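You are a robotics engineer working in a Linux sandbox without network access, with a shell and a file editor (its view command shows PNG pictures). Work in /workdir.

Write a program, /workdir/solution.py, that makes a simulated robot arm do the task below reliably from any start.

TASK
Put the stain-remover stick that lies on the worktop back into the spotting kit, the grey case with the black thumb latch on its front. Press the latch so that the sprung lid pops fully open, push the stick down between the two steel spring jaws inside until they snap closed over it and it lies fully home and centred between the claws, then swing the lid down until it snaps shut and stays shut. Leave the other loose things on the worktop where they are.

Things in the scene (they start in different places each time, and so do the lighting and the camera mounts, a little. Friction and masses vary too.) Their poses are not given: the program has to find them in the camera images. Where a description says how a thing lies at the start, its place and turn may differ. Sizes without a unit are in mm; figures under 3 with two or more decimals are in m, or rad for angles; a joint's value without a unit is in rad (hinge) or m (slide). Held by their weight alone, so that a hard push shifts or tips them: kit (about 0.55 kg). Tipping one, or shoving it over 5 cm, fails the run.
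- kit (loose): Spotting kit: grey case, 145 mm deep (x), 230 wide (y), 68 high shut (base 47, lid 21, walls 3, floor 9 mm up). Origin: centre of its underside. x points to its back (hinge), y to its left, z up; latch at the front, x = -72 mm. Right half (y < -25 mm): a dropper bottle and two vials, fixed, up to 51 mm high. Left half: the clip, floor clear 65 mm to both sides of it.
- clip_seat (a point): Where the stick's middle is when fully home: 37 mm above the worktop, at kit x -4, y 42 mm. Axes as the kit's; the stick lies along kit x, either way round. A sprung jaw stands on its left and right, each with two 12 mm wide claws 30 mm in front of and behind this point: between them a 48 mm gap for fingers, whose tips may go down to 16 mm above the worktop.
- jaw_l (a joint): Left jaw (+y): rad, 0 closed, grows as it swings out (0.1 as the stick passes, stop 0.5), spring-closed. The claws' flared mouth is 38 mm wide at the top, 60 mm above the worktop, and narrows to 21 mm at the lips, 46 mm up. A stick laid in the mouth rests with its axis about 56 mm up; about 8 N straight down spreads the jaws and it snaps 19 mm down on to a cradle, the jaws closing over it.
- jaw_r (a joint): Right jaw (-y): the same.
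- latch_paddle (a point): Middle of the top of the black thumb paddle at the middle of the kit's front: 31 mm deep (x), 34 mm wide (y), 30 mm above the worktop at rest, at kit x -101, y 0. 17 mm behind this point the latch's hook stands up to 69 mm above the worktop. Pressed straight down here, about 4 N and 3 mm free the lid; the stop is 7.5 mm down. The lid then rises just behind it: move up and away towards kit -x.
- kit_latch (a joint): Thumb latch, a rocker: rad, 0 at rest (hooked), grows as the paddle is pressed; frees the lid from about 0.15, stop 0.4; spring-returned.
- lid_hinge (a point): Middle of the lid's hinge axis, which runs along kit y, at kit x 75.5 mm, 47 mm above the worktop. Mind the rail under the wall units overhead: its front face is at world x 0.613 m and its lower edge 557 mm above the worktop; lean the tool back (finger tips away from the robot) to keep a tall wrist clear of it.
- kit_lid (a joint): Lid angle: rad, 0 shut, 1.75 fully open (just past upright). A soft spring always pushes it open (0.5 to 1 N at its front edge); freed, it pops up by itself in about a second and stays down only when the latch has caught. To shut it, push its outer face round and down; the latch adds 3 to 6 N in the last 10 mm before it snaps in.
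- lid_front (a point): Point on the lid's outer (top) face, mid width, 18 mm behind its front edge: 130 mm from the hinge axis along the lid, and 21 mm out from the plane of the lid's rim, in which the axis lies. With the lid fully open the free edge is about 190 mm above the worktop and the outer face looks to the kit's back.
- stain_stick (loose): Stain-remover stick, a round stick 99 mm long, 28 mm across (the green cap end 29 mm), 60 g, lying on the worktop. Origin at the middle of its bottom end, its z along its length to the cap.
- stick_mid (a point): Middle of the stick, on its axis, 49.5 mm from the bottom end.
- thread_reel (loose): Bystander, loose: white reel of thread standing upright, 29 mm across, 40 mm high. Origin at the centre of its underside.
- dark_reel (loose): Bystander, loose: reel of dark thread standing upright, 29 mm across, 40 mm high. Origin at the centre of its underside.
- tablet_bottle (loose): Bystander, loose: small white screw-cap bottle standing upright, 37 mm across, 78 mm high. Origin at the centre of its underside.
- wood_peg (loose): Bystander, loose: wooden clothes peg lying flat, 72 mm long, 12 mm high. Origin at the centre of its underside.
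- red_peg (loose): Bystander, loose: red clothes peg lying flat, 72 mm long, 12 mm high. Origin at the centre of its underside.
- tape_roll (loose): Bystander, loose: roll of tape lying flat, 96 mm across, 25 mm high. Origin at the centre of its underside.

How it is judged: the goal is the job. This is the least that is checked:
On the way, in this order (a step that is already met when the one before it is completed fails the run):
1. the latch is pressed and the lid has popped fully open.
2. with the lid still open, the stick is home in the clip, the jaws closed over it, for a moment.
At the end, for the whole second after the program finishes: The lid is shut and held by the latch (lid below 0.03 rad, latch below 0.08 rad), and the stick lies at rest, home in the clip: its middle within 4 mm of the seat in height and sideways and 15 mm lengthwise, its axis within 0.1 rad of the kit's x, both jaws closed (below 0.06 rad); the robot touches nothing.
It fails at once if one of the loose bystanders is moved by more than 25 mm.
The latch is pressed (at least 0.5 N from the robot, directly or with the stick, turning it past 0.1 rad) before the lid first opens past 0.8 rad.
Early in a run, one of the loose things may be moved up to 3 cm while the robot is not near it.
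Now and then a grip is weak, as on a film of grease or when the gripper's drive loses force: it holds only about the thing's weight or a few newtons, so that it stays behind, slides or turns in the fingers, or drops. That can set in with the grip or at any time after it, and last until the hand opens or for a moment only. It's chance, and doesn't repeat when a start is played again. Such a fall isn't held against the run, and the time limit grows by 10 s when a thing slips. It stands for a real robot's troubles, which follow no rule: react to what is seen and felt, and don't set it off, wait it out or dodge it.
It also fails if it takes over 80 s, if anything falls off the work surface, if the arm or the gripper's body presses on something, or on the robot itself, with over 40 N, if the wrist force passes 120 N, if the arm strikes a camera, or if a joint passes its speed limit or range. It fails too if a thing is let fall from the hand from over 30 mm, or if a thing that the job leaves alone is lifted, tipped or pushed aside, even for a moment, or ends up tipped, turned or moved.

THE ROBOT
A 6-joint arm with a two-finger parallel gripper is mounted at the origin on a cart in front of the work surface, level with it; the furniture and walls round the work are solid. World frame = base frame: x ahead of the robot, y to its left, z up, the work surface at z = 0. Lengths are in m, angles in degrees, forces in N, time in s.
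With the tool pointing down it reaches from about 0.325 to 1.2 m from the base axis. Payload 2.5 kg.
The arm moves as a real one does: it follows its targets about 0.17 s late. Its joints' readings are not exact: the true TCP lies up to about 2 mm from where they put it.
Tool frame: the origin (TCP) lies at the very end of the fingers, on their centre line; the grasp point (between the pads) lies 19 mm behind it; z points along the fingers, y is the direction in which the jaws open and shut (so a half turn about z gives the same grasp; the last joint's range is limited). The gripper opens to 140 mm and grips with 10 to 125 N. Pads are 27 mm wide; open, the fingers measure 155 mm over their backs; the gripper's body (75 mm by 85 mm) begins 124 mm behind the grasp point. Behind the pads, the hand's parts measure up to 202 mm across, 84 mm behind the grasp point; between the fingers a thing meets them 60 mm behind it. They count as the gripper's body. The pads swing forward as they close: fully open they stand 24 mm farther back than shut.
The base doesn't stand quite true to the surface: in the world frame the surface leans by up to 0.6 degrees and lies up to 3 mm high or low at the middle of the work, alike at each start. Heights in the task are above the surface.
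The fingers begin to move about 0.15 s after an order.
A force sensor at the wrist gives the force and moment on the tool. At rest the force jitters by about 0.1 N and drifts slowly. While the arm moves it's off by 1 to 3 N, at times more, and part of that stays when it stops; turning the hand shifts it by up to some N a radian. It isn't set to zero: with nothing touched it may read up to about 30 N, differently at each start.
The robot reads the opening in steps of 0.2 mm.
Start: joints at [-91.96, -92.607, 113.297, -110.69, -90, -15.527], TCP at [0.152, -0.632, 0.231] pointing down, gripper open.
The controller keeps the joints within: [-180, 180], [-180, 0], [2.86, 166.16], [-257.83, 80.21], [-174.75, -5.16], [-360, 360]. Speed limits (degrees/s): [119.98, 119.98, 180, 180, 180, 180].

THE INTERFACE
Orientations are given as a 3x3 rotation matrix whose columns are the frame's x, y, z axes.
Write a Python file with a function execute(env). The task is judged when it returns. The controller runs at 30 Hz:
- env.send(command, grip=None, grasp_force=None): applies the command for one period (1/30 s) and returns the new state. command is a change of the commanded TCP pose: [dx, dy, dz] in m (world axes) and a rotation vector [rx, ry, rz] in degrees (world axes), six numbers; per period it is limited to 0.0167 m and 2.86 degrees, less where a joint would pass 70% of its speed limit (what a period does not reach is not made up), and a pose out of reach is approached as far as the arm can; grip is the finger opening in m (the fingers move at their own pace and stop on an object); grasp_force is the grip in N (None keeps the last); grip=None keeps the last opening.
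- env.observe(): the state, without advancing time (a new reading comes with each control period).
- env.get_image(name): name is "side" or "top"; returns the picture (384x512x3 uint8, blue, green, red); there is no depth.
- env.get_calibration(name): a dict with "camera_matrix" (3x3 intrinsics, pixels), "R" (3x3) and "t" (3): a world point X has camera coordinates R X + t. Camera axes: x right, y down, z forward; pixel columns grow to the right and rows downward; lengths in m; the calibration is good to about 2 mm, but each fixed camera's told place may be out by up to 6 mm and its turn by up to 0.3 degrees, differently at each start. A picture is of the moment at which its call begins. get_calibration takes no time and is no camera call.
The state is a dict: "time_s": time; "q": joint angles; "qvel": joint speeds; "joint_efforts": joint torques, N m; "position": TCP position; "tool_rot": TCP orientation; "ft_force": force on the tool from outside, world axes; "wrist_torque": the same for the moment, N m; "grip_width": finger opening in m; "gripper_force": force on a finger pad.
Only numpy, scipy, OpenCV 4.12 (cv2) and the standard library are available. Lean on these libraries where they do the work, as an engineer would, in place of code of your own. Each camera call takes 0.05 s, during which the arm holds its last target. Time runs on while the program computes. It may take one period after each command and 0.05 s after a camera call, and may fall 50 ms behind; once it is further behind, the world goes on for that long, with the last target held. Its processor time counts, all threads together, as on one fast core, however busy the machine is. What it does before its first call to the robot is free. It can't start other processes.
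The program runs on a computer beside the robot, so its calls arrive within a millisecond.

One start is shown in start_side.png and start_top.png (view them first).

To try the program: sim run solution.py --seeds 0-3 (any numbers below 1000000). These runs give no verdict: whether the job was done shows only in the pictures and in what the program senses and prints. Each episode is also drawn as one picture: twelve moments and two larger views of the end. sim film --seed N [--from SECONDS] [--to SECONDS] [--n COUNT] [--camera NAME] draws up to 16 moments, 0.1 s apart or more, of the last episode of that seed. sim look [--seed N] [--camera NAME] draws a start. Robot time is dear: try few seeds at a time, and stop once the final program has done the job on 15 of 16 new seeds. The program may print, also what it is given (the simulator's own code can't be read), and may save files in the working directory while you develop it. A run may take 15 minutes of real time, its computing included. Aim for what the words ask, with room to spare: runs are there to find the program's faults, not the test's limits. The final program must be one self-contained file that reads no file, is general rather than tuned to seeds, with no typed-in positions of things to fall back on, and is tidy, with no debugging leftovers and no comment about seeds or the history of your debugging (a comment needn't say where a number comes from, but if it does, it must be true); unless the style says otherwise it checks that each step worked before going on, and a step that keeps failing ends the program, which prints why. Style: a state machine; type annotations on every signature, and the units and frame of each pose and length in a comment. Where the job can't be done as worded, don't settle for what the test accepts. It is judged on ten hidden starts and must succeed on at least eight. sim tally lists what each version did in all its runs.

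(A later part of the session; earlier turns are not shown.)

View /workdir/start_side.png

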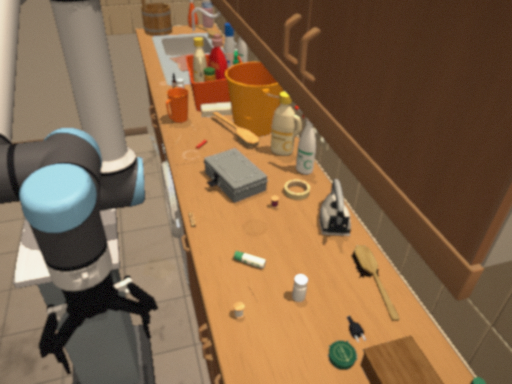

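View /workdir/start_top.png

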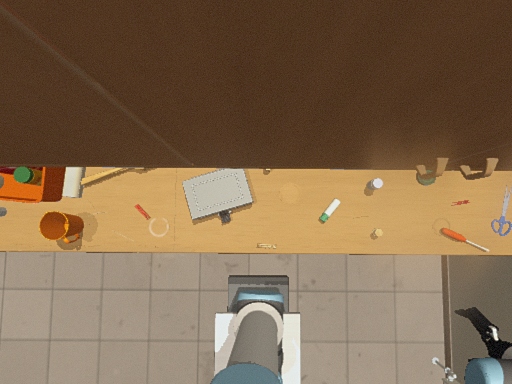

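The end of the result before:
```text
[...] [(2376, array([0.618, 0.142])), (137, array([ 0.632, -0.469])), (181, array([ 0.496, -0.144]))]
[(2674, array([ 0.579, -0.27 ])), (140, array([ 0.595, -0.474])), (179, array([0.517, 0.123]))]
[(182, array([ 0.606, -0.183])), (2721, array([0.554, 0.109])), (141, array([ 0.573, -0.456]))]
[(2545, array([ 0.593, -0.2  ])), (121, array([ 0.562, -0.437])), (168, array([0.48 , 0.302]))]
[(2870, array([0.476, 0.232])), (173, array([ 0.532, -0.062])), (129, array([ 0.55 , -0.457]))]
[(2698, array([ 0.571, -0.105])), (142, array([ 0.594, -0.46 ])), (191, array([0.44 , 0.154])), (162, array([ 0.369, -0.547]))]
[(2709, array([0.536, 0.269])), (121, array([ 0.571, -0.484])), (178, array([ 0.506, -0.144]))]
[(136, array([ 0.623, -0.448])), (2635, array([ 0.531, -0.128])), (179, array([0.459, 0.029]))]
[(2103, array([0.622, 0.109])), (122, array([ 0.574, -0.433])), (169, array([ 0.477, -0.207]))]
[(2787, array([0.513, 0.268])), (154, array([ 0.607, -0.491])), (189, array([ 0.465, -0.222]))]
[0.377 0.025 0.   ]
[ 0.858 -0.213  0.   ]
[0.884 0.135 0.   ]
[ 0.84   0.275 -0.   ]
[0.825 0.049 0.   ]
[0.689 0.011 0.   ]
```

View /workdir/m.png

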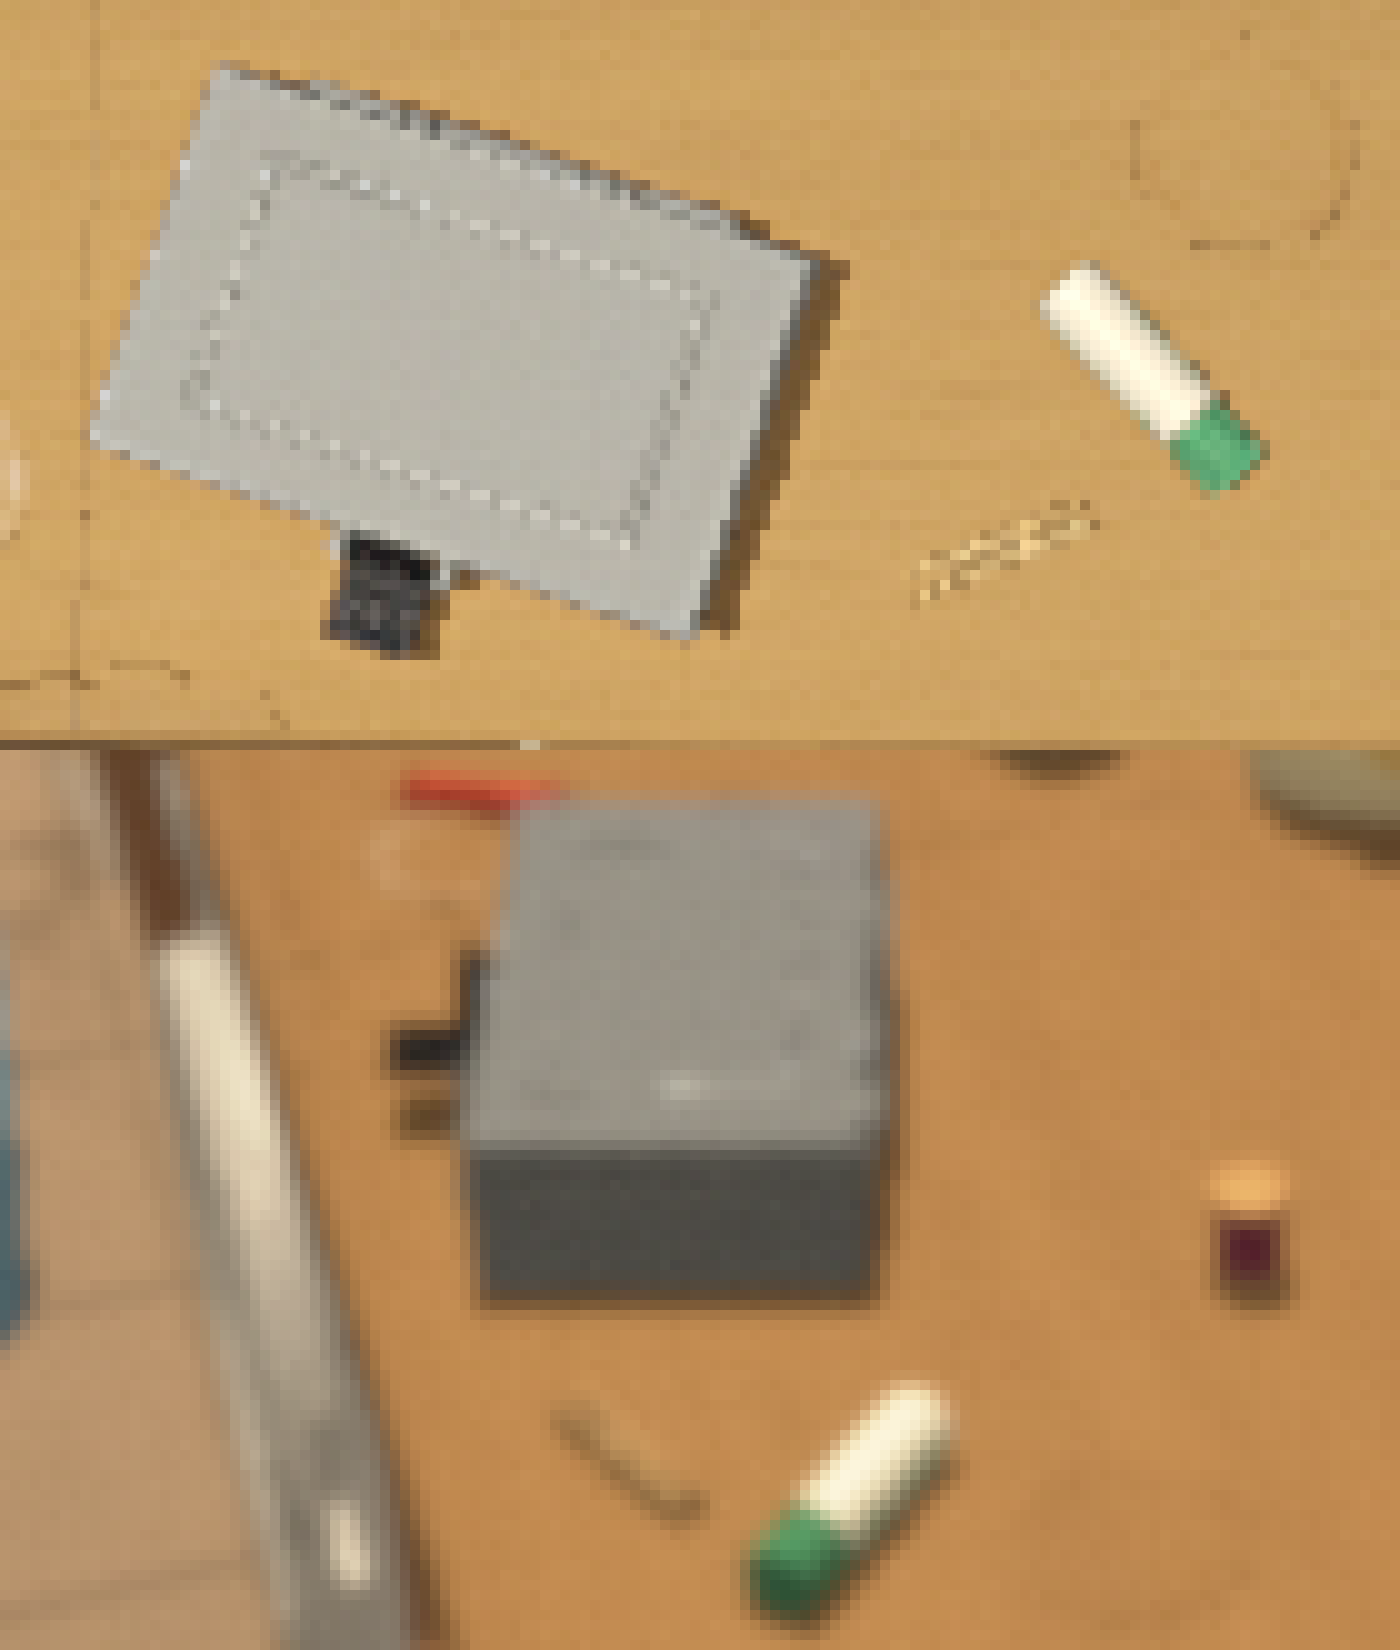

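```bash
cd /workdir; cat > ex1.py <<'E'
import numpy as np, pickle
from scipy.spatial.transform import Rotation as Ro
DOWN=np.diag([1.,-1,-1])
def rot(s,a): return Ro.from_euler(s,a,degrees=True).as_matrix()
def execute(env):
    s=env.observe(); P=[s['position'].copy(),s['tool_rot'].copy()]; log=[];shots=[]
    def step(p,R,g=None):
        s=env.send(np.r_[p-P[0],Ro.from_matrix(R@P[1].T).as_rotvec(degrees=True)],g,40);P[:]=p,R;log.append((s,p));return s
    def move(p,R,T,g=None,w=10,lin=False,fmax=None):
        p0,R0=P;v=Ro.from_matrix(R@R0.T).as_rotvec();n=int(T*30);f0=env.observe()['ft_force']
        for i in range(1,n+1):
            u=i/n
            if not lin:u=u*u*(3-2*u)
            s=step(p0+(np.array(p)-p0)*u,Ro.from_rotvec(v*u).as_matrix()@R0,g)
            if fmax and s['ft_force'][2]-f0[2]>fmax:break
        for i in range(w):s=step(*P)
        print(round(s['time_s'],2),(s['position']-P[0]).round(4),s['q'].round(),s['ft_force'].round(1),s['grip_width'])
    def shot(): shots.append((env.observe(),env.get_image('top'),env.get_image('side')))
    shot()
    move(P[0]+[0,0,.1],P[1],1,0.,20);shot()
    move(P[0],DOWN@np.eye(3),1.6);shot()
    R=rot('x',-40)@rot('z',-90)@DOWN
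    move([.5,-.33,.13],R,2.5);shot()
    move([.55,-.1,.13],R,1);shot()
    move([.5,.33,.13],R,1.6);shot()
    R=rot('y',-20)@rot('z',-90)@DOWN
    move([.5,.17,.085],R,1.5);shot()
    move([.5,.17,.055],R,2.5,lin=True,fmax=4);shot()
    move([.5,.17,.1],R,.5)
    pickle.dump((log,shots,env.get_calibration('top'),env.get_calibration('side')),open('data/ex1.pkl','wb'))
E
sim run ex1.py --seeds 0; python3 - <<'E'
import pickle,cv2,numpy as np
log,shots,ct,cs=pickle.load(open('data/ex1.pkl','rb'))
rows=[]
for k,c in((1,ct),(2,cs)):
  r=[]
  for sh in shots[1:6]:
    s=sh[0];u=c['camera_matrix']@(c['R']@s['position']+c['t']);u=u[:2]/u[2]
    o=np.round(u).astype(int)-([50,32] if k==1 else [32,54])
    im=cv2.copyMakeBorder(sh[k],99,99,99,99,0)[o[1]+99:o[1]+99+64,o[0]+99:o[0]+99+64]
    im=cv2.resize((255*(im/255)**.7).astype('u1'),None,fx=6,fy=6,interpolation=0);cv2.circle(im,tuple(((u-o+.5)*6).astype(int)),2,(0,0,255),-1);r.append(im)
  rows.append(np.hstack(r))
cv2.imwrite('m.png',np.vstack(rows))
for s,p in log[-100:]:print(round(s['time_s'],2),round(p[2],4),s['position'][2].round(4),s['ft_force'].round(2))
E
```

View /workdir/m.png

```text
seed 0: ran (16.33 s)
  peaks (forces smoothed over 0.04 s; joint_speed as a share of its limit): {'wrist_N': 12.48, 'joint_speed': 0.51}
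  printed:
    1.77 [-0. -0. -0.] [ -92.  -95.  105. -100.  -90.  -16.] [  3.9   7.6 -12.8] 0.0
    3.8 [ 0. -0. -0.] [ -92.  -95.  105. -100.  -90.  -92.] [  1.6   6.4 -12.8] 0.0
    6.73 [-0.0001 -0.0001  0.    ] [ -31.  -90.  140. -163. -123.   52.] [  4.4   6.9 -13.8] 0.0
    8.17 [-0.     -0.0005  0.    ] [  -5.  -89.  133. -138. -130.   84.] [  4.2   7.  -13.8] 0.0
    10.2 [ 0.0001 -0.0003  0.    ] [  35.  -76.  110.  -98. -122.  132.] [  4.3   7.1 -13.9] 0.0
    12.13 [0.     0.0001 0.0001] [  -1. -104.  148. -153.  -90.   89.] [  4.4   7.4 -12.6] 0.0
    14.1 [0.0005 0.     0.0007] [  -1. -102.  149. -157.  -90.   89.] [-1.   7.9 -0.9] 0.0
    15.03 [ 0.0001 -0.     -0.0002] [  -1. -106.  147. -151.  -90.   89.] [  4.4   7.4 -12.4] -0.0
seed 0 drawn, picture: /workdir/pics/film_14_0.png
1 run
11.53 0.0888 0.0933 [  4.05   6.21 -13.37]
11.57 0.0879 0.0922 [  3.62   7.05 -12.71]
11.6 0.0872 0.0911 [  3.76   6.74 -12.61]
11.63 0.0865 0.0901 [  4.13   6.1  -11.35]
11.67 0.086 0.0892 [  4.16   5.99 -12.  ]
11.7 0.0856 0.0884 [  3.74   5.91 -12.17]
11.73 0.0853 0.0876 [  5.12   5.72 -12.3 ]
11.77 0.0851 0.0869 [  3.96   5.87 -12.43]
11.8 0.085 0.0864 [  3.86   6.47 -12.34]
11.83 0.085 0.0859 [  3.64   6.03 -12.73]
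11.87 0.085 0.0856 [  3.43   6.21 -12.63]
11.9 0.085 0.0855 [  4.54   6.39 -12.61]
11.93 0.085 0.0853 [  4.88   6.5  -12.54]
11.97 0.085 0.0852 [  4.37   6.99 -12.75]
12.0 0.085 0.0851 [  4.39   6.97 -12.69]
12.03 0.085 0.0851 [  4.27   6.98 -12.69]
12.07 0.085 0.085 [  4.44   7.24 -12.53]
12.1 0.085 0.0851 [  4.31   7.36 -12.56]
12.13 0.085 0.0851 [  4.36   7.4  -12.56]
12.27 0.0846 0.085 [  4.3    7.41 -12.45]
12.3 0.0842 0.085 [  4.25   7.6  -12.42]
12.33 0.0838 0.0849 [  4.43   7.66 -12.13]
12.37 0.0834 0.0848 [  4.4    7.65 -12.44]
12.4 0.083 0.0846 [  4.09   7.64 -12.42]
12.43 0.0826 0.0843 [  4.16   7.66 -12.22]
12.47 0.0822 0.084 [  4.18   7.89 -12.22]
12.5 0.0818 0.0837 [  4.39   7.77 -12.34]
12.53 0.0814 0.0833 [  4.36   8.   -12.17]
12.57 0.081 0.0829 [  4.39   8.01 -12.4 ]
12.6 0.0806 0.0826 [  4.6   7.8 -12.2]
12.63 0.0802 0.0822 [  4.2    7.7  -12.12]
12.67 0.0798 0.0818 [  4.09   7.37 -12.4 ]
12.7 0.0794 0.0814 [  4.33   7.23 -12.38]
12.73 0.079 0.0809 [  4.24   7.39 -12.26]
12.77 0.0786 0.0806 [  4.25   7.53 -12.26]
12.8 0.0782 0.0802 [  4.28   7.69 -12.32]
12.83 0.0778 0.0798 [  4.22   7.55 -12.19]
12.87 0.0774 0.0794 [  4.27   7.45 -12.33]
12.9 0.077 0.079 [  4.35   7.55 -12.41]
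12.93 0.0766 0.0786 [  4.37   7.4  -12.34]
12.97 0.0762 0.0782 [  4.57   7.31 -12.01]
13.0 0.0758 0.0778 [  4.47   7.17 -12.31]
13.03 0.0754 0.0774 [  4.47   7.32 -12.18]
13.07 0.075 0.077 [  4.65   7.63 -12.3 ]
13.1 0.0746 0.0766 [  4.51   7.72 -12.46]
13.13 0.0742 0.0761 [  4.34   7.46 -12.08]
13.17 0.0738 0.0758 [  4.28   7.52 -12.11]
13.2 0.0734 0.0754 [  4.31   7.53 -12.13]
13.23 0.073 0.075 [  4.41   7.51 -12.45]
13.27 0.0726 0.0746 [  4.08   7.68 -12.46]
13.3 0.0722 0.0742 [  4.58   7.31 -12.65]
13.33 0.0718 0.0738 [  4.3    7.4  -12.37]
13.37 0.0714 0.0734 [  4.3    7.56 -12.46]
13.4 0.071 0.073 [  4.36   7.46 -12.35]
13.43 0.0706 0.0726 [  4.02   7.68 -12.06]
13.47 0.0702 0.0722 [  4.04   7.67 -12.18]
13.5 0.0698 0.0718 [  4.13   7.66 -12.43]
13.53 0.0694 0.0714 [  4.21   7.91 -12.57]
13.57 0.069 0.0709 [  4.12   7.67 -12.43]
13.6 0.0686 0.0706 [  4.26   7.52 -12.58]
13.63 0.0682 0.0702 [  4.19   7.49 -12.49]
13.67 0.0678 0.0698 [  3.95   7.48 -11.6 ]
13.7 0.0674 0.0694 [  3.21   7.6  -11.18]
13.73 0.067 0.069 [ 1.44  7.92 -8.8 ]
13.77 0.0666 0.0686 [ 1.14  7.74 -6.99]
13.8 0.0666 0.0683 [ 0.5   7.48 -5.54]
13.83 0.0666 0.068 [-0.    7.64 -4.5 ]
13.87 0.0666 0.0678 [-0.26  7.81 -3.27]
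13.9 0.0666 0.0676 [-0.54  7.79 -2.45]
13.93 0.0666 0.0675 [-0.72  7.88 -1.89]
13.97 0.0666 0.0674 [-0.92  7.84 -1.47]
14.0 0.0666 0.0674 [-0.83  7.97 -1.28]
14.03 0.0666 0.0673 [-0.97  7.97 -1.13]
14.07 0.0666 0.0673 [-0.89  7.97 -1.06]
14.1 0.0666 0.0673 [-1.01  7.92 -0.92]
14.23 0.067 0.0672 [-0.97  7.8  -0.9 ]
14.27 0.0682 0.0673 [-0.99  7.74 -1.09]
14.3 0.0701 0.0673 [-0.06  7.97 -2.  ]
14.33 0.0725 0.0676 [ 1.52  7.79 -3.97]
14.37 0.0753 0.0682 [ 4.5   7.52 -7.99]
14.4 0.0784 0.0692 [  5.69   6.91 -11.92]
14.43 0.0816 0.0704 [  4.26   7.62 -13.62]
14.47 0.085 0.0721 [  4.48   7.5  -12.73]
14.5 0.0882 0.0743 [  4.54   7.96 -12.59]
14.53 0.0913 0.0768 [  4.65   7.83 -12.56]
14.57 0.0941 0.0796 [  4.48   7.06 -12.41]
14.6 0.0965 0.0826 [  4.31   7.79 -12.47]
14.63 0.0984 0.0855 [  4.45   7.15 -12.62]
14.67 0.0996 0.0884 [  4.23   7.34 -12.02]
14.7 0.1 0.0911 [  4.42   7.57 -12.38]
14.73 0.1 0.0934 [  4.16   7.21 -11.59]
14.77 0.1 0.0954 [  4.4    7.73 -11.12]
14.8 0.1 0.0968 [  4.33   7.44 -11.49]
14.83 0.1 0.0979 [  3.99   7.55 -12.22]
14.87 0.1 0.0986 [  4.15   7.3  -12.51]
14.9 0.1 0.0991 [  4.15   7.27 -12.34]
14.93 0.1 0.0994 [  4.39   7.34 -12.43]
14.97 0.1 0.0996 [  4.29   7.45 -12.22]
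15.0 0.1 0.0997 [  4.27   7.39 -12.48]
15.03 0.1 0.0998 [  4.38   7.4  -12.38]
```

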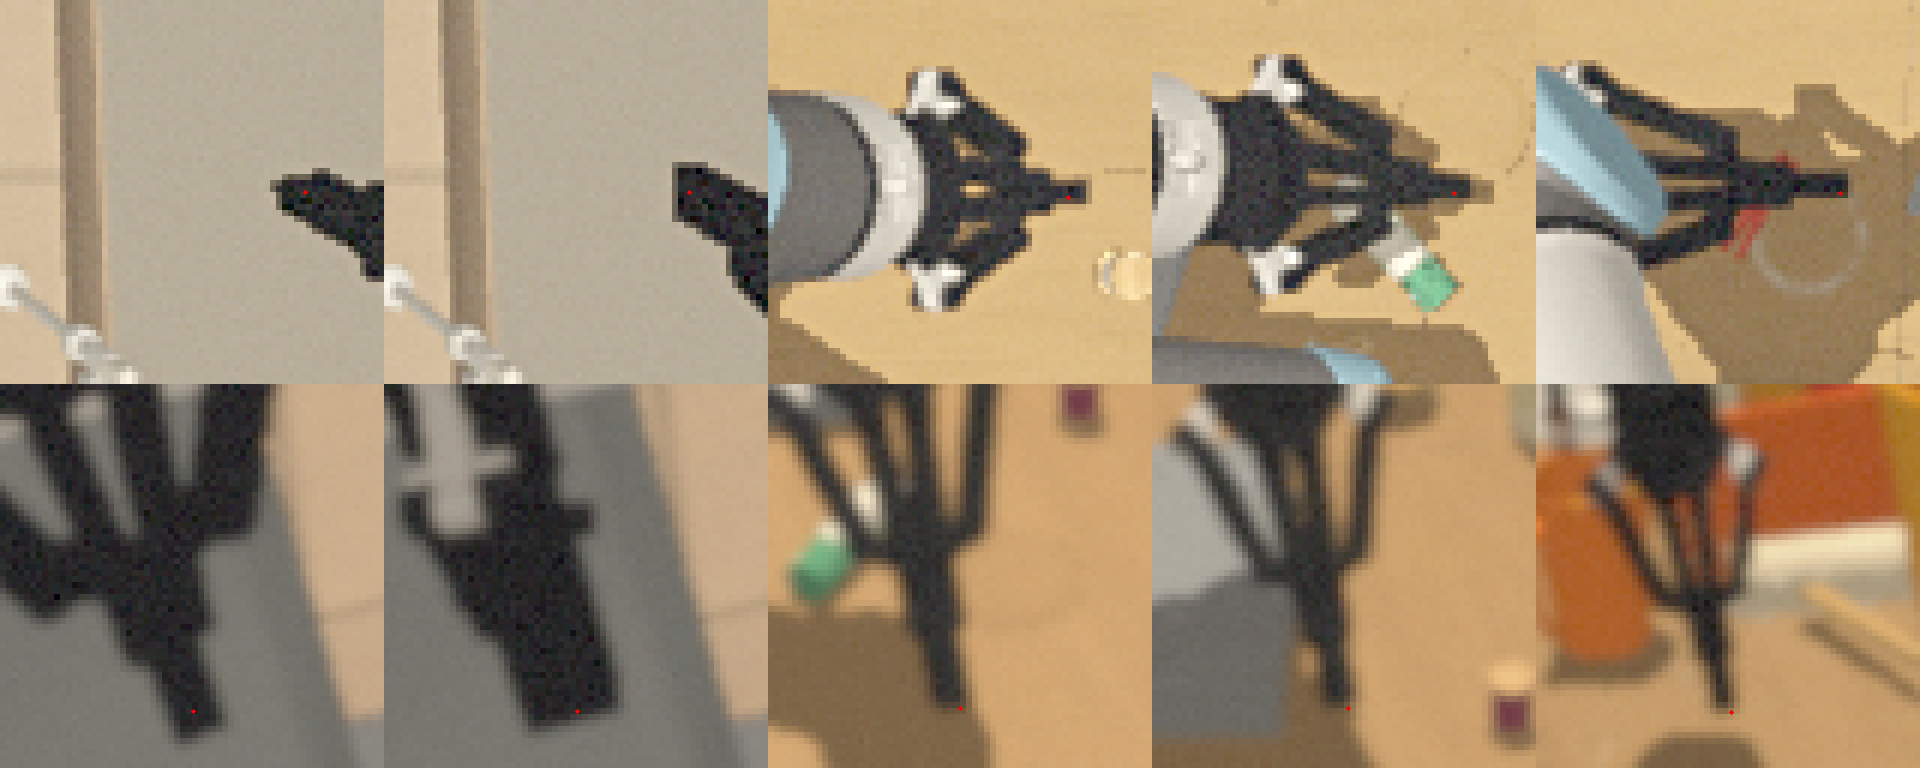

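```bash
cd /workdir; cat > vis.py <<'E'
from __future__ import annotations
import itertools
from dataclasses import dataclass
from typing import Any, Callable, Sequence
import cv2, numpy as np
from scipy.ndimage import map_coordinates
from scipy.optimize import least_squares
from scipy.spatial.transform import Rotation
Array=np.ndarray
RAIL_X,RAIL_Z=.613,.557
def turn(axis,a): return Rotation.from_euler(axis,a).as_matrix()
def box(x,y,z): return np.array(list(itertools.product(x,y,z)),float)
@dataclass(frozen=True)
class Camera:
    matrix: Array
    rot: Array
    centre: Array
    def project(self,p):
        h=(p-self.centre)@(self.matrix@self.rot).T
        return h[...,:2]/h[...,2:]
    def at_height(self,px,z):
        ray=self.rot.T@np.linalg.solve(self.matrix,[*px,1.])
        return self.centre+ray*(z-self.centre[2])/ray[2]
    def sees(self,p):
        s=(RAIL_Z-self.centre[2])/(p[...,2]-self.centre[2])
        return self.centre[0]+s*(p[...,0]-self.centre[0])<RAIL_X-.01
    def adjusted(self,c): return Camera(self.matrix,Rotation.from_rotvec(c[3:]).as_matrix()@self.rot,self.centre+c[:3])
def mk(c): return Camera(c['camera_matrix'],c['R'],-c['R'].T@c['t'])
def sample(im,px): return map_coordinates(im,[px[...,1],px[...,0]],order=1,mode='nearest')
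def outline(camera,solids):
    corners=np.vstack(solids); px=camera.project(corners)
    starts=np.cumsum([0]+[len(s) for s in solids])
    hulls=[a+cv2.convexHull(px[a:b].astype(np.float32),returnPoints=False).ravel() for a,b in zip(starts,starts[1:])]
    unit=np.eye(len(corners));W=[];N=[]
    for h in hulls:
        for i,j in zip(h,np.roll(h,-1)):
            e=px[j]-px[i];L=np.linalg.norm(e)
            if L<2.5:continue
            t=np.linspace(1/L,1-1/L,int(L/1.2))[:,None]
            W.append((1-t)*unit[i]+t*unit[j]);N.append(np.tile([e[1]/L,-e[0]/L],(len(t),1)))
    W=np.vstack(W);N=np.vstack(N)
    keep=camera.sees(W@corners)
    out=camera.project(W@corners)+N
    for h in hulls:
        c=px[h].astype(np.float32)
        keep&=np.array([cv2.pointPolygonTest(c,tuple(p),True)<-.7 for p in out])
    return W[keep],N[keep]
def edge_offsets(im,px,N,reach,min_step):
    s=np.arange(-2*reach-1,2*reach+1.01,.25)
    P=px[:,None]+s[:,None]*N[:,None]
    g=np.maximum(sample(im,P+.5*N[:,None])-sample(im,P-.5*N[:,None]),0)
    k=np.argmax(g*np.exp(-.5*(s/reach)**2),1)
    pk=g[np.arange(len(g)),k]
    w=np.maximum(g-.5*pk[:,None],0)*(abs(s-s[k][:,None])<=1.5)+1e-9
    return w@s/w.sum(1),pk>min_step
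def fit_outline(views,model,x,min_step,reaches=(2.5,1.5,1.)):
    for reach in reaches:
        ms=[]
        for cam,im in views:
            so=model(x);W,N=outline(cam,so);px=cam.project(W@np.vstack(so))
            off,ok=edge_offsets(im,px,N,reach,min_step)
            ms.append((cam,W[ok],N[ok],(px+off[:,None]*N)[ok],len(ok)))
        def res(x):
            V=np.vstack(model(x))
            return np.concatenate([((c.project(W@V)-t)*N).sum(1) for c,W,N,t,_ in ms])
        r=least_squares(res,x,loss='cauchy',f_scale=.4*reach,x_scale='jac',max_nfev=15);x=r.x
    return x,(abs(r.fun)<.8).sum()/sum(m[4] for m in ms)
def warmth(im): return np.maximum(im[...,2]-1.15*im[...,0],0)
def kit(x):
    R=turn('z',x[3])
    return [b@R.T+x[:3] for b in (box((-.0725,.0725),(-.115,.115),(0,.068)),box((-.1165,-.0725),(-.017,.017),(.025,.03)),box((-.084,-.0725),(-.017,.017),(.03,.068)))]
def draw(im,cam,solids,c,sz=48,k=8):
    o=np.round(cam.project(c)).astype(int)-sz//2
    v=cv2.resize(im[o[1]:o[1]+sz,o[0]:o[0]+sz].astype('u1'),None,fx=k,fy=k,interpolation=0)
    if solids:
      W,N=outline(cam,solids)
      for p in cam.project(W@np.vstack(solids)):cv2.circle(v,tuple(((p-o+.5)*k).astype(int)),1,(255,0,255),-1)
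    return v
E
cat > t1.py <<'E'
from vis import *
import pickle,time
np.set_printoptions(precision=4,suppress=True,linewidth=150)
log,shots,ct,cs=pickle.load(open('data/ex1.pkl','rb'))
rows=[]
for k,c in((1,mk(ct)),(2,mk(cs))):
  r=[]
  for sh in shots[1:6]:
    s=sh[0];im=sh[k][...,2].astype(float)
    def model(x):
        a,b,l=x[2:] if len(x)>2 else (.0075,.014,.033)
        return [v@s['tool_rot'].T+s['position']+x[:2]@c.rot[:2] for v in(box((-.0135,.0135),(-a,a),(-.04,0)),box((-.0135,.0135),(-b,b),(-.06,-l)))]
    so=model(np.zeros(2));W,N=outline(c,so);px=c.project(W@np.vstack(so))
    G=np.mgrid[-5:5.1:.5,-5:5.1:.5].reshape(2,-1).T;L=np.log(im+10)
    sc=(sample(L,px+N+G[:,None])-1.5*sample(L,px-N+G[:,None])).mean(1)
    m=(s['position']-c.centre)@c.rot[2]/c.matrix[0,0]
    x0=G[sc.argmax()]*m
    x,q=fit_outline([(c,im)],model,x0,8,(1,1))
    print(k,x0,x,q,fit_outline([(c,im)],model,np.r_[x,.0075,.014,.033],8,(1,1)))
    r.append(draw(cv2.copyMakeBorder(sh[k],0,50,0,50,0),c,model(x),s['position']))
  rows.append(np.hstack(r))
cv2.imwrite('m.png',np.vstack(rows))
for i in range(12):
    d=pickle.load(open(f'data/s{i}.pkl','rb'));V=[(mk(d[n+'c']),warmth(np.mean(d[n],0))) for n in('top','side')]
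    im=np.mean(d['top'],0);c=V[0][0]
    m=((im[...,2]-im[...,0])/(im[...,2]+im[...,0]+1)<.15).astype('u1');m[:150]=0;m[250:]=0;m[:,:130]=0;m[:,420:]=0
    m=cv2.morphologyEx(m,cv2.MORPH_OPEN,np.ones((13,13)))
    (u,v),(w,h),a=cv2.minAreaRect(cv2.findNonZero(m));a=(a+45)%90-45
    x=np.r_[c.at_height((u,v),.068)[:2],-np.radians(a)]
    f=lambda x:kit(np.r_[x[:2],0,x[2]]);t=time.time()
    a=fit_outline(V[:1],f,x,8);b=fit_outline(V[1:],f,a[0],8);print(a,b,time.time()-t)
E
python3 t1.py
```

View /workdir/m.png

```text
1 [0.0028 0.    ] [0.0036 0.0002] 0.4909090909090909 (array([-0.0017, -0.0018,  0.0058,  0.0187,  0.0527]), np.float64(0.6842105263157895))
1 [0.0014 0.0014] [0.0003 0.0011] 0.5185185185185185 (array([-0.0013, -0.0004,  0.0059,  0.0092,  0.0371]), np.float64(0.7))
1 [-0.0069 -0.0052] [-0.0082 -0.0034] 0.6666666666666666 (array([-0.0082, -0.003 ,  0.0065,  0.0141,  0.0338]), np.float64(0.6764705882352942))
1 [-0.0052 -0.0035] [-0.0048 -0.004 ] 0.7352941176470589 (array([-0.0038, -0.0038,  0.007 ,  0.0131,  0.0358]), np.float64(0.7941176470588235))
1 [-0.0052 -0.0052] [-0.0044 -0.005 ] 0.8717948717948718 (array([-0.0044, -0.005 ,  0.0075,  0.014 ,  0.033 ]), np.float64(0.8717948717948718))
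2 [-0.0044 -0.0088] [-0.0031 -0.0081] 0.3902439024390244 (array([-0.0014, -0.0034,  0.0068,  0.0124,  0.0406]), np.float64(0.6708860759493671))
2 [-0.0035 -0.0044] [-0.0022 -0.0031] 0.5 (array([-0.    ,  0.0009,  0.002 ,  0.0069,  0.0436]), np.float64(0.6811594202898551))
2 [-0.0084 -0.0139] [-0.0054 -0.005 ] 0.425531914893617 (array([-0.0054, -0.005 ,  0.0075,  0.014 ,  0.033 ]), np.float64(0.46808510638297873))
2 [-0.0081 -0.0161] [ 2.693  12.7688] 0.0 (array([ 2.693 , 12.7688,  0.0075,  0.014 ,  0.033 ]), np.float64(0.0))
2 [-0.004  -0.0198] [-0.0071 -0.0224] 0.8275862068965517 (array([    -0.0058,     -0.0143,      0.009 ,      0.0179, -98116.4453]), np.float64(0.0004915790373600068))
(array([ 0.5236,  0.1744, -0.3115]), np.float64(0.7431693989071039)) (array([ 0.5174,  0.1691, -0.3114]), np.float64(0.8954248366013072)) 0.04558706283569336
(array([ 0.5419, -0.2028,  0.287 ]), np.float64(0.7814207650273224)) (array([ 0.5465, -0.2143,  0.2824]), np.float64(0.9019607843137255)) 0.04470992088317871
(array([ 0.6277,  0.1464, -0.2618]), np.float64(0.9426229508196722)) (array([ 0.63  ,  0.1557, -0.238 ]), np.float64(0.7647058823529411)) 0.040213584899902344
(array([ 0.5822, -0.2736,  0.0473]), np.float64(0.7405405405405405)) (array([ 0.5846, -0.271 ,  0.0464]), np.float64(0.819047619047619)) 0.05181264877319336
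(array([ 0.556 ,  0.1087, -0.2742]), np.float64(0.7567567567567568)) (array([ 0.5585,  0.1066, -0.2655]), np.float64(0.7911392405063291)) 0.04068779945373535
(array([ 0.5993, -0.202 , -0.1439]), np.float64(0.9819277108433735)) (array([ 0.5992, -0.1958, -0.1324]), np.float64(0.9040404040404041)) 0.03666877746582031
(array([ 0.4855,  0.2261, -0.077 ]), np.float64(0.7513812154696132)) (array([ 0.4933,  0.2354, -0.0813]), np.float64(0.825503355704698)) 0.0462031364440918
(array([ 0.5741, -0.1058, -0.1734]), np.float64(0.7675675675675676)) (array([ 0.5694, -0.1021, -0.1687]), np.float64(0.8895027624309392)) 0.04342150688171387
(array([0.5401, 0.2718, 0.1846]), np.float64(0.786096256684492)) (array([0.5408, 0.2598, 0.174 ]), np.float64(0.9328859060402684)) 0.040663719177246094
(array([ 0.5328, -0.1291,  0.1743]), np.float64(0.7431693989071039)) (array([ 0.5206, -0.1257,  0.1786]), np.float64(0.7894736842105263)) 0.048226118087768555
(array([ 0.6341,  0.1153, -0.2287]), np.float64(0.9478260869565217)) (array([ 0.6338,  0.1267, -0.2152]), np.float64(0.8930817610062893)) 0.042623043060302734
(array([ 0.5154,  0.2709, -0.3025]), np.float64(0.7807486631016043)) (array([ 0.5241,  0.2799, -0.313 ]), np.float64(0.986013986013986)) 0.043874502182006836
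```

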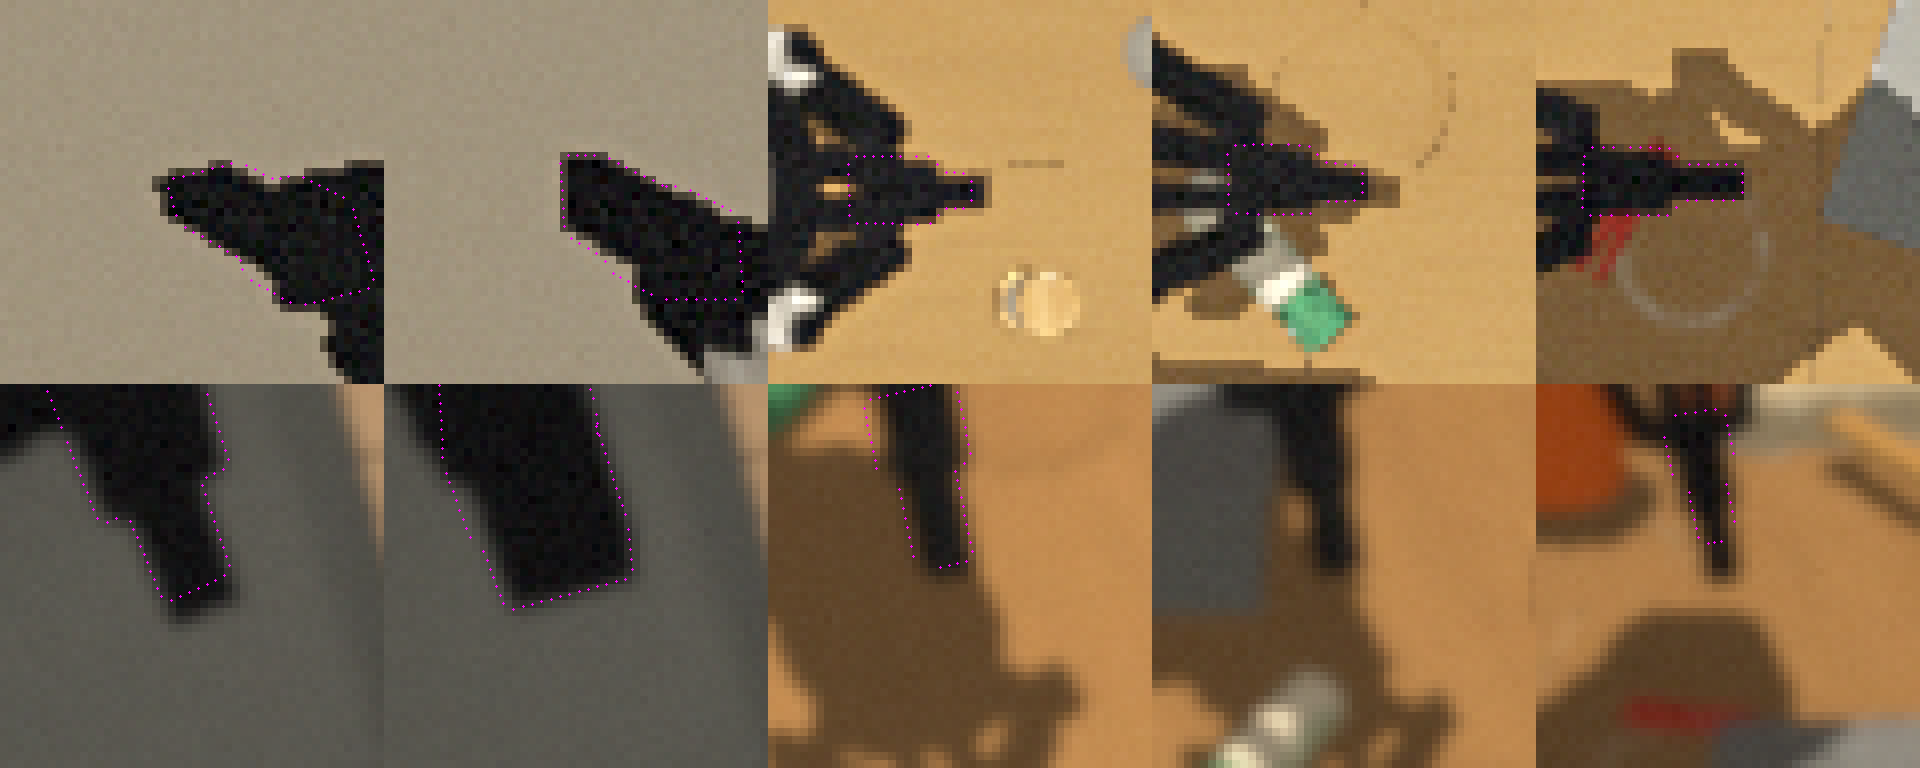

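```bash
cd /workdir; cat > t1.py <<'E'
from vis import *
import pickle,time
np.set_printoptions(precision=4,suppress=True,linewidth=150)
log,shots,ct,cs=pickle.load(open('data/ex1.pkl','rb'))
rows=[]
for k,c in((1,mk(ct)),(2,mk(cs))):
  r=[]
  for sh in shots[1:6]:
    s=sh[0];im=sh[k][...,2].astype(float)
    so=[box((-.0135,.0135),(-.0065,.0065),(-.028,0))@s['tool_rot'].T+s['position']]
    W,N=outline(c,so);px=c.project(W@np.vstack(so))
    ax=c.project(s['position']+.01*s['tool_rot'][:,2])-c.project(s['position']);ax/=np.linalg.norm(ax)
    keep=N@ax>-.5;px=px[keep];N=N[keep];tip=N@ax>.5
    G=np.mgrid[-5:5.1:.5,-5:5.1:.5].reshape(2,-1).T;L=np.log(im+10)
    sc=(np.minimum(sample(L,px+N+G[:,None]),np.log(100))-1.5*sample(L,px-N+G[:,None]))
    x=G[(sc[:,tip].mean(1)+sc[:,~tip].mean(1)).argmax()];x0=x
    for _ in range(2):
        off,ok=edge_offsets(im,px+x,N,.8,8);x=x+np.linalg.lstsq(N[ok],off[ok])[0]
    m=(s['position']-c.centre)@c.rot[2]/c.matrix[0,0]
    print(k,x0,x,x*m,ok.mean(),off[~tip].mean()*m,off.std())
    r.append(draw(cv2.copyMakeBorder(sh[k],0,50,0,50,0),c,[so[0]+x*m@c.rot[:2]],s['position']))
  rows.append(np.hstack(r))
A=[];B=[]
for i in range(12):
    d=pickle.load(open(f'data/s{i}.pkl','rb'));V=[(mk(d[n+'c']),warmth(np.mean(d[n],0))) for n in('top','side')]
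    im=np.mean(d['top'],0);c=V[0][0]
    m=((im[...,2]-im[...,0])/(im[...,2]+im[...,0]+1)<.15).astype('u1');m[:150]=0;m[250:]=0;m[:,:130]=0;m[:,420:]=0
    m=cv2.morphologyEx(m,cv2.MORPH_OPEN,np.ones((13,13)))
    (u,v),(w,h),a=cv2.minAreaRect(cv2.findNonZero(m));a=(a+45)%90-45
    x=np.r_[c.at_height((u,v),.068)[:2],-np.radians(a)]
    f=lambda x:kit(np.r_[x[:2],0,x[2]])+[box((.07,.0795),(-.085,.085),(.043,.051))@turn('z',x[2]).T+[*x[:2],0]]
    a=fit_outline(V[:1],f,x,8);b=fit_outline(V[1:],f,a[0],8);print(a,b)
    if i in(0,2,3,6,9):
        A.append(draw(d['top'][0],V[0][0],f(a[0]),np.r_[a[0][:2],.03],96,4));B.append(draw(d['side'][0],V[1][0],f(b[0]),np.r_[a[0][:2],.03],96,4))
cv2.imwrite('m.png',np.vstack(rows+[np.hstack(A),np.hstack(B)]))
E
python3 t1.py
```

View /workdir/m.png

```text
1 [0.5 0. ] [-0.3931 -0.4167] [-0.0011 -0.0012] 1.0 -0.0007774260913825083 0.2710135253907035
1 [0.5 0.5] [-0.2218 -0.0733] [-0.0006 -0.0002] 0.9615384615384616 -0.0005577808513958094 0.2687670736238929
1 [-1.5 -0.5] [-0.5299 -0.749 ] [-0.0018 -0.0026] 1.0 0.0031199086789383016 0.8398453335754549
1 [-1.  -0.5] [-0.7857 -1.0201] [-0.0027 -0.0035] 0.9473684210526315 0.002385887387776357 0.6687393370754999
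1 [-1.5 -1.5] [-1.0865 -1.4673] [-0.0037 -0.0051] 1.0 0.0014356011564326527 0.49091188971713823
2 [-1.  -2.5] [-0.8006 -1.859 ] [-0.0014 -0.0033] 0.7380952380952381 0.0004936612945860536 0.6604267624909769
2 [-1. -2.] [-0.7555 -1.4806] [-0.0013 -0.0026] 1.0 -0.0005605700024006586 0.3226911081789907
2 [-2.5 -1. ] [-1.2892 -0.7159] [-0.0036 -0.002 ] 1.0 -0.0006074011910406023 0.23715753090586095
2 [-1.5 -1. ] [-1.1247 -0.6911] [-0.0036 -0.0022] 1.0 -0.0009403536492170863 0.15918061264467795
2 [-1.  -2.5] [-1.0102 -0.9578] [-0.004  -0.0038] 1.0 -0.001071534114590448 0.2749726567388831
(array([ 0.5235,  0.1744, -0.3124]), np.float64(0.9562841530054644)) (array([ 0.5161,  0.17  , -0.2962]), np.float64(0.9333333333333333))
(array([ 0.5413, -0.2029,  0.2881]), np.float64(0.9723756906077348)) (array([ 0.5465, -0.2143,  0.2824]), np.float64(0.9019607843137255))
(array([ 0.6277,  0.1464, -0.2618]), np.float64(0.9426229508196722)) (array([ 0.628 ,  0.1562, -0.2485]), np.float64(0.8807947019867549))
(array([ 0.5826, -0.2736,  0.05  ]), np.float64(0.9289617486338798)) (array([ 0.5846, -0.271 ,  0.0464]), np.float64(0.819047619047619))
(array([ 0.5557,  0.1088, -0.2739]), np.float64(0.9510869565217391)) (array([ 0.5579,  0.1068, -0.2647]), np.float64(0.9423076923076923))
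(array([ 0.5978, -0.2017, -0.1435]), np.float64(0.9815950920245399)) (array([ 0.5982, -0.1958, -0.1336]), np.float64(0.9336734693877551))
(array([ 0.4857,  0.2261, -0.0771]), np.float64(0.9608938547486033)) (array([ 0.493 ,  0.2354, -0.0827]), np.float64(0.9047619047619048))
(array([ 0.5737, -0.1057, -0.1726]), np.float64(0.967391304347826)) (array([ 0.5681, -0.1019, -0.173 ]), np.float64(0.8770949720670391))
(array([0.5394, 0.2716, 0.1837]), np.float64(0.9621621621621622)) (array([0.5408, 0.2598, 0.174 ]), np.float64(0.9328859060402684))
(array([ 0.5335, -0.129 ,  0.1743]), np.float64(0.9613259668508287)) (array([ 0.5206, -0.1257,  0.1786]), np.float64(0.7894736842105263))
(array([ 0.6341,  0.1153, -0.2287]), np.float64(0.9478260869565217)) (array([ 0.6329,  0.1268, -0.2173]), np.float64(0.9556962025316456))
(array([ 0.5149,  0.2711, -0.3028]), np.float64(0.9786096256684492)) (array([ 0.5229,  0.2805, -0.3011]), np.float64(0.9856115107913669))
```

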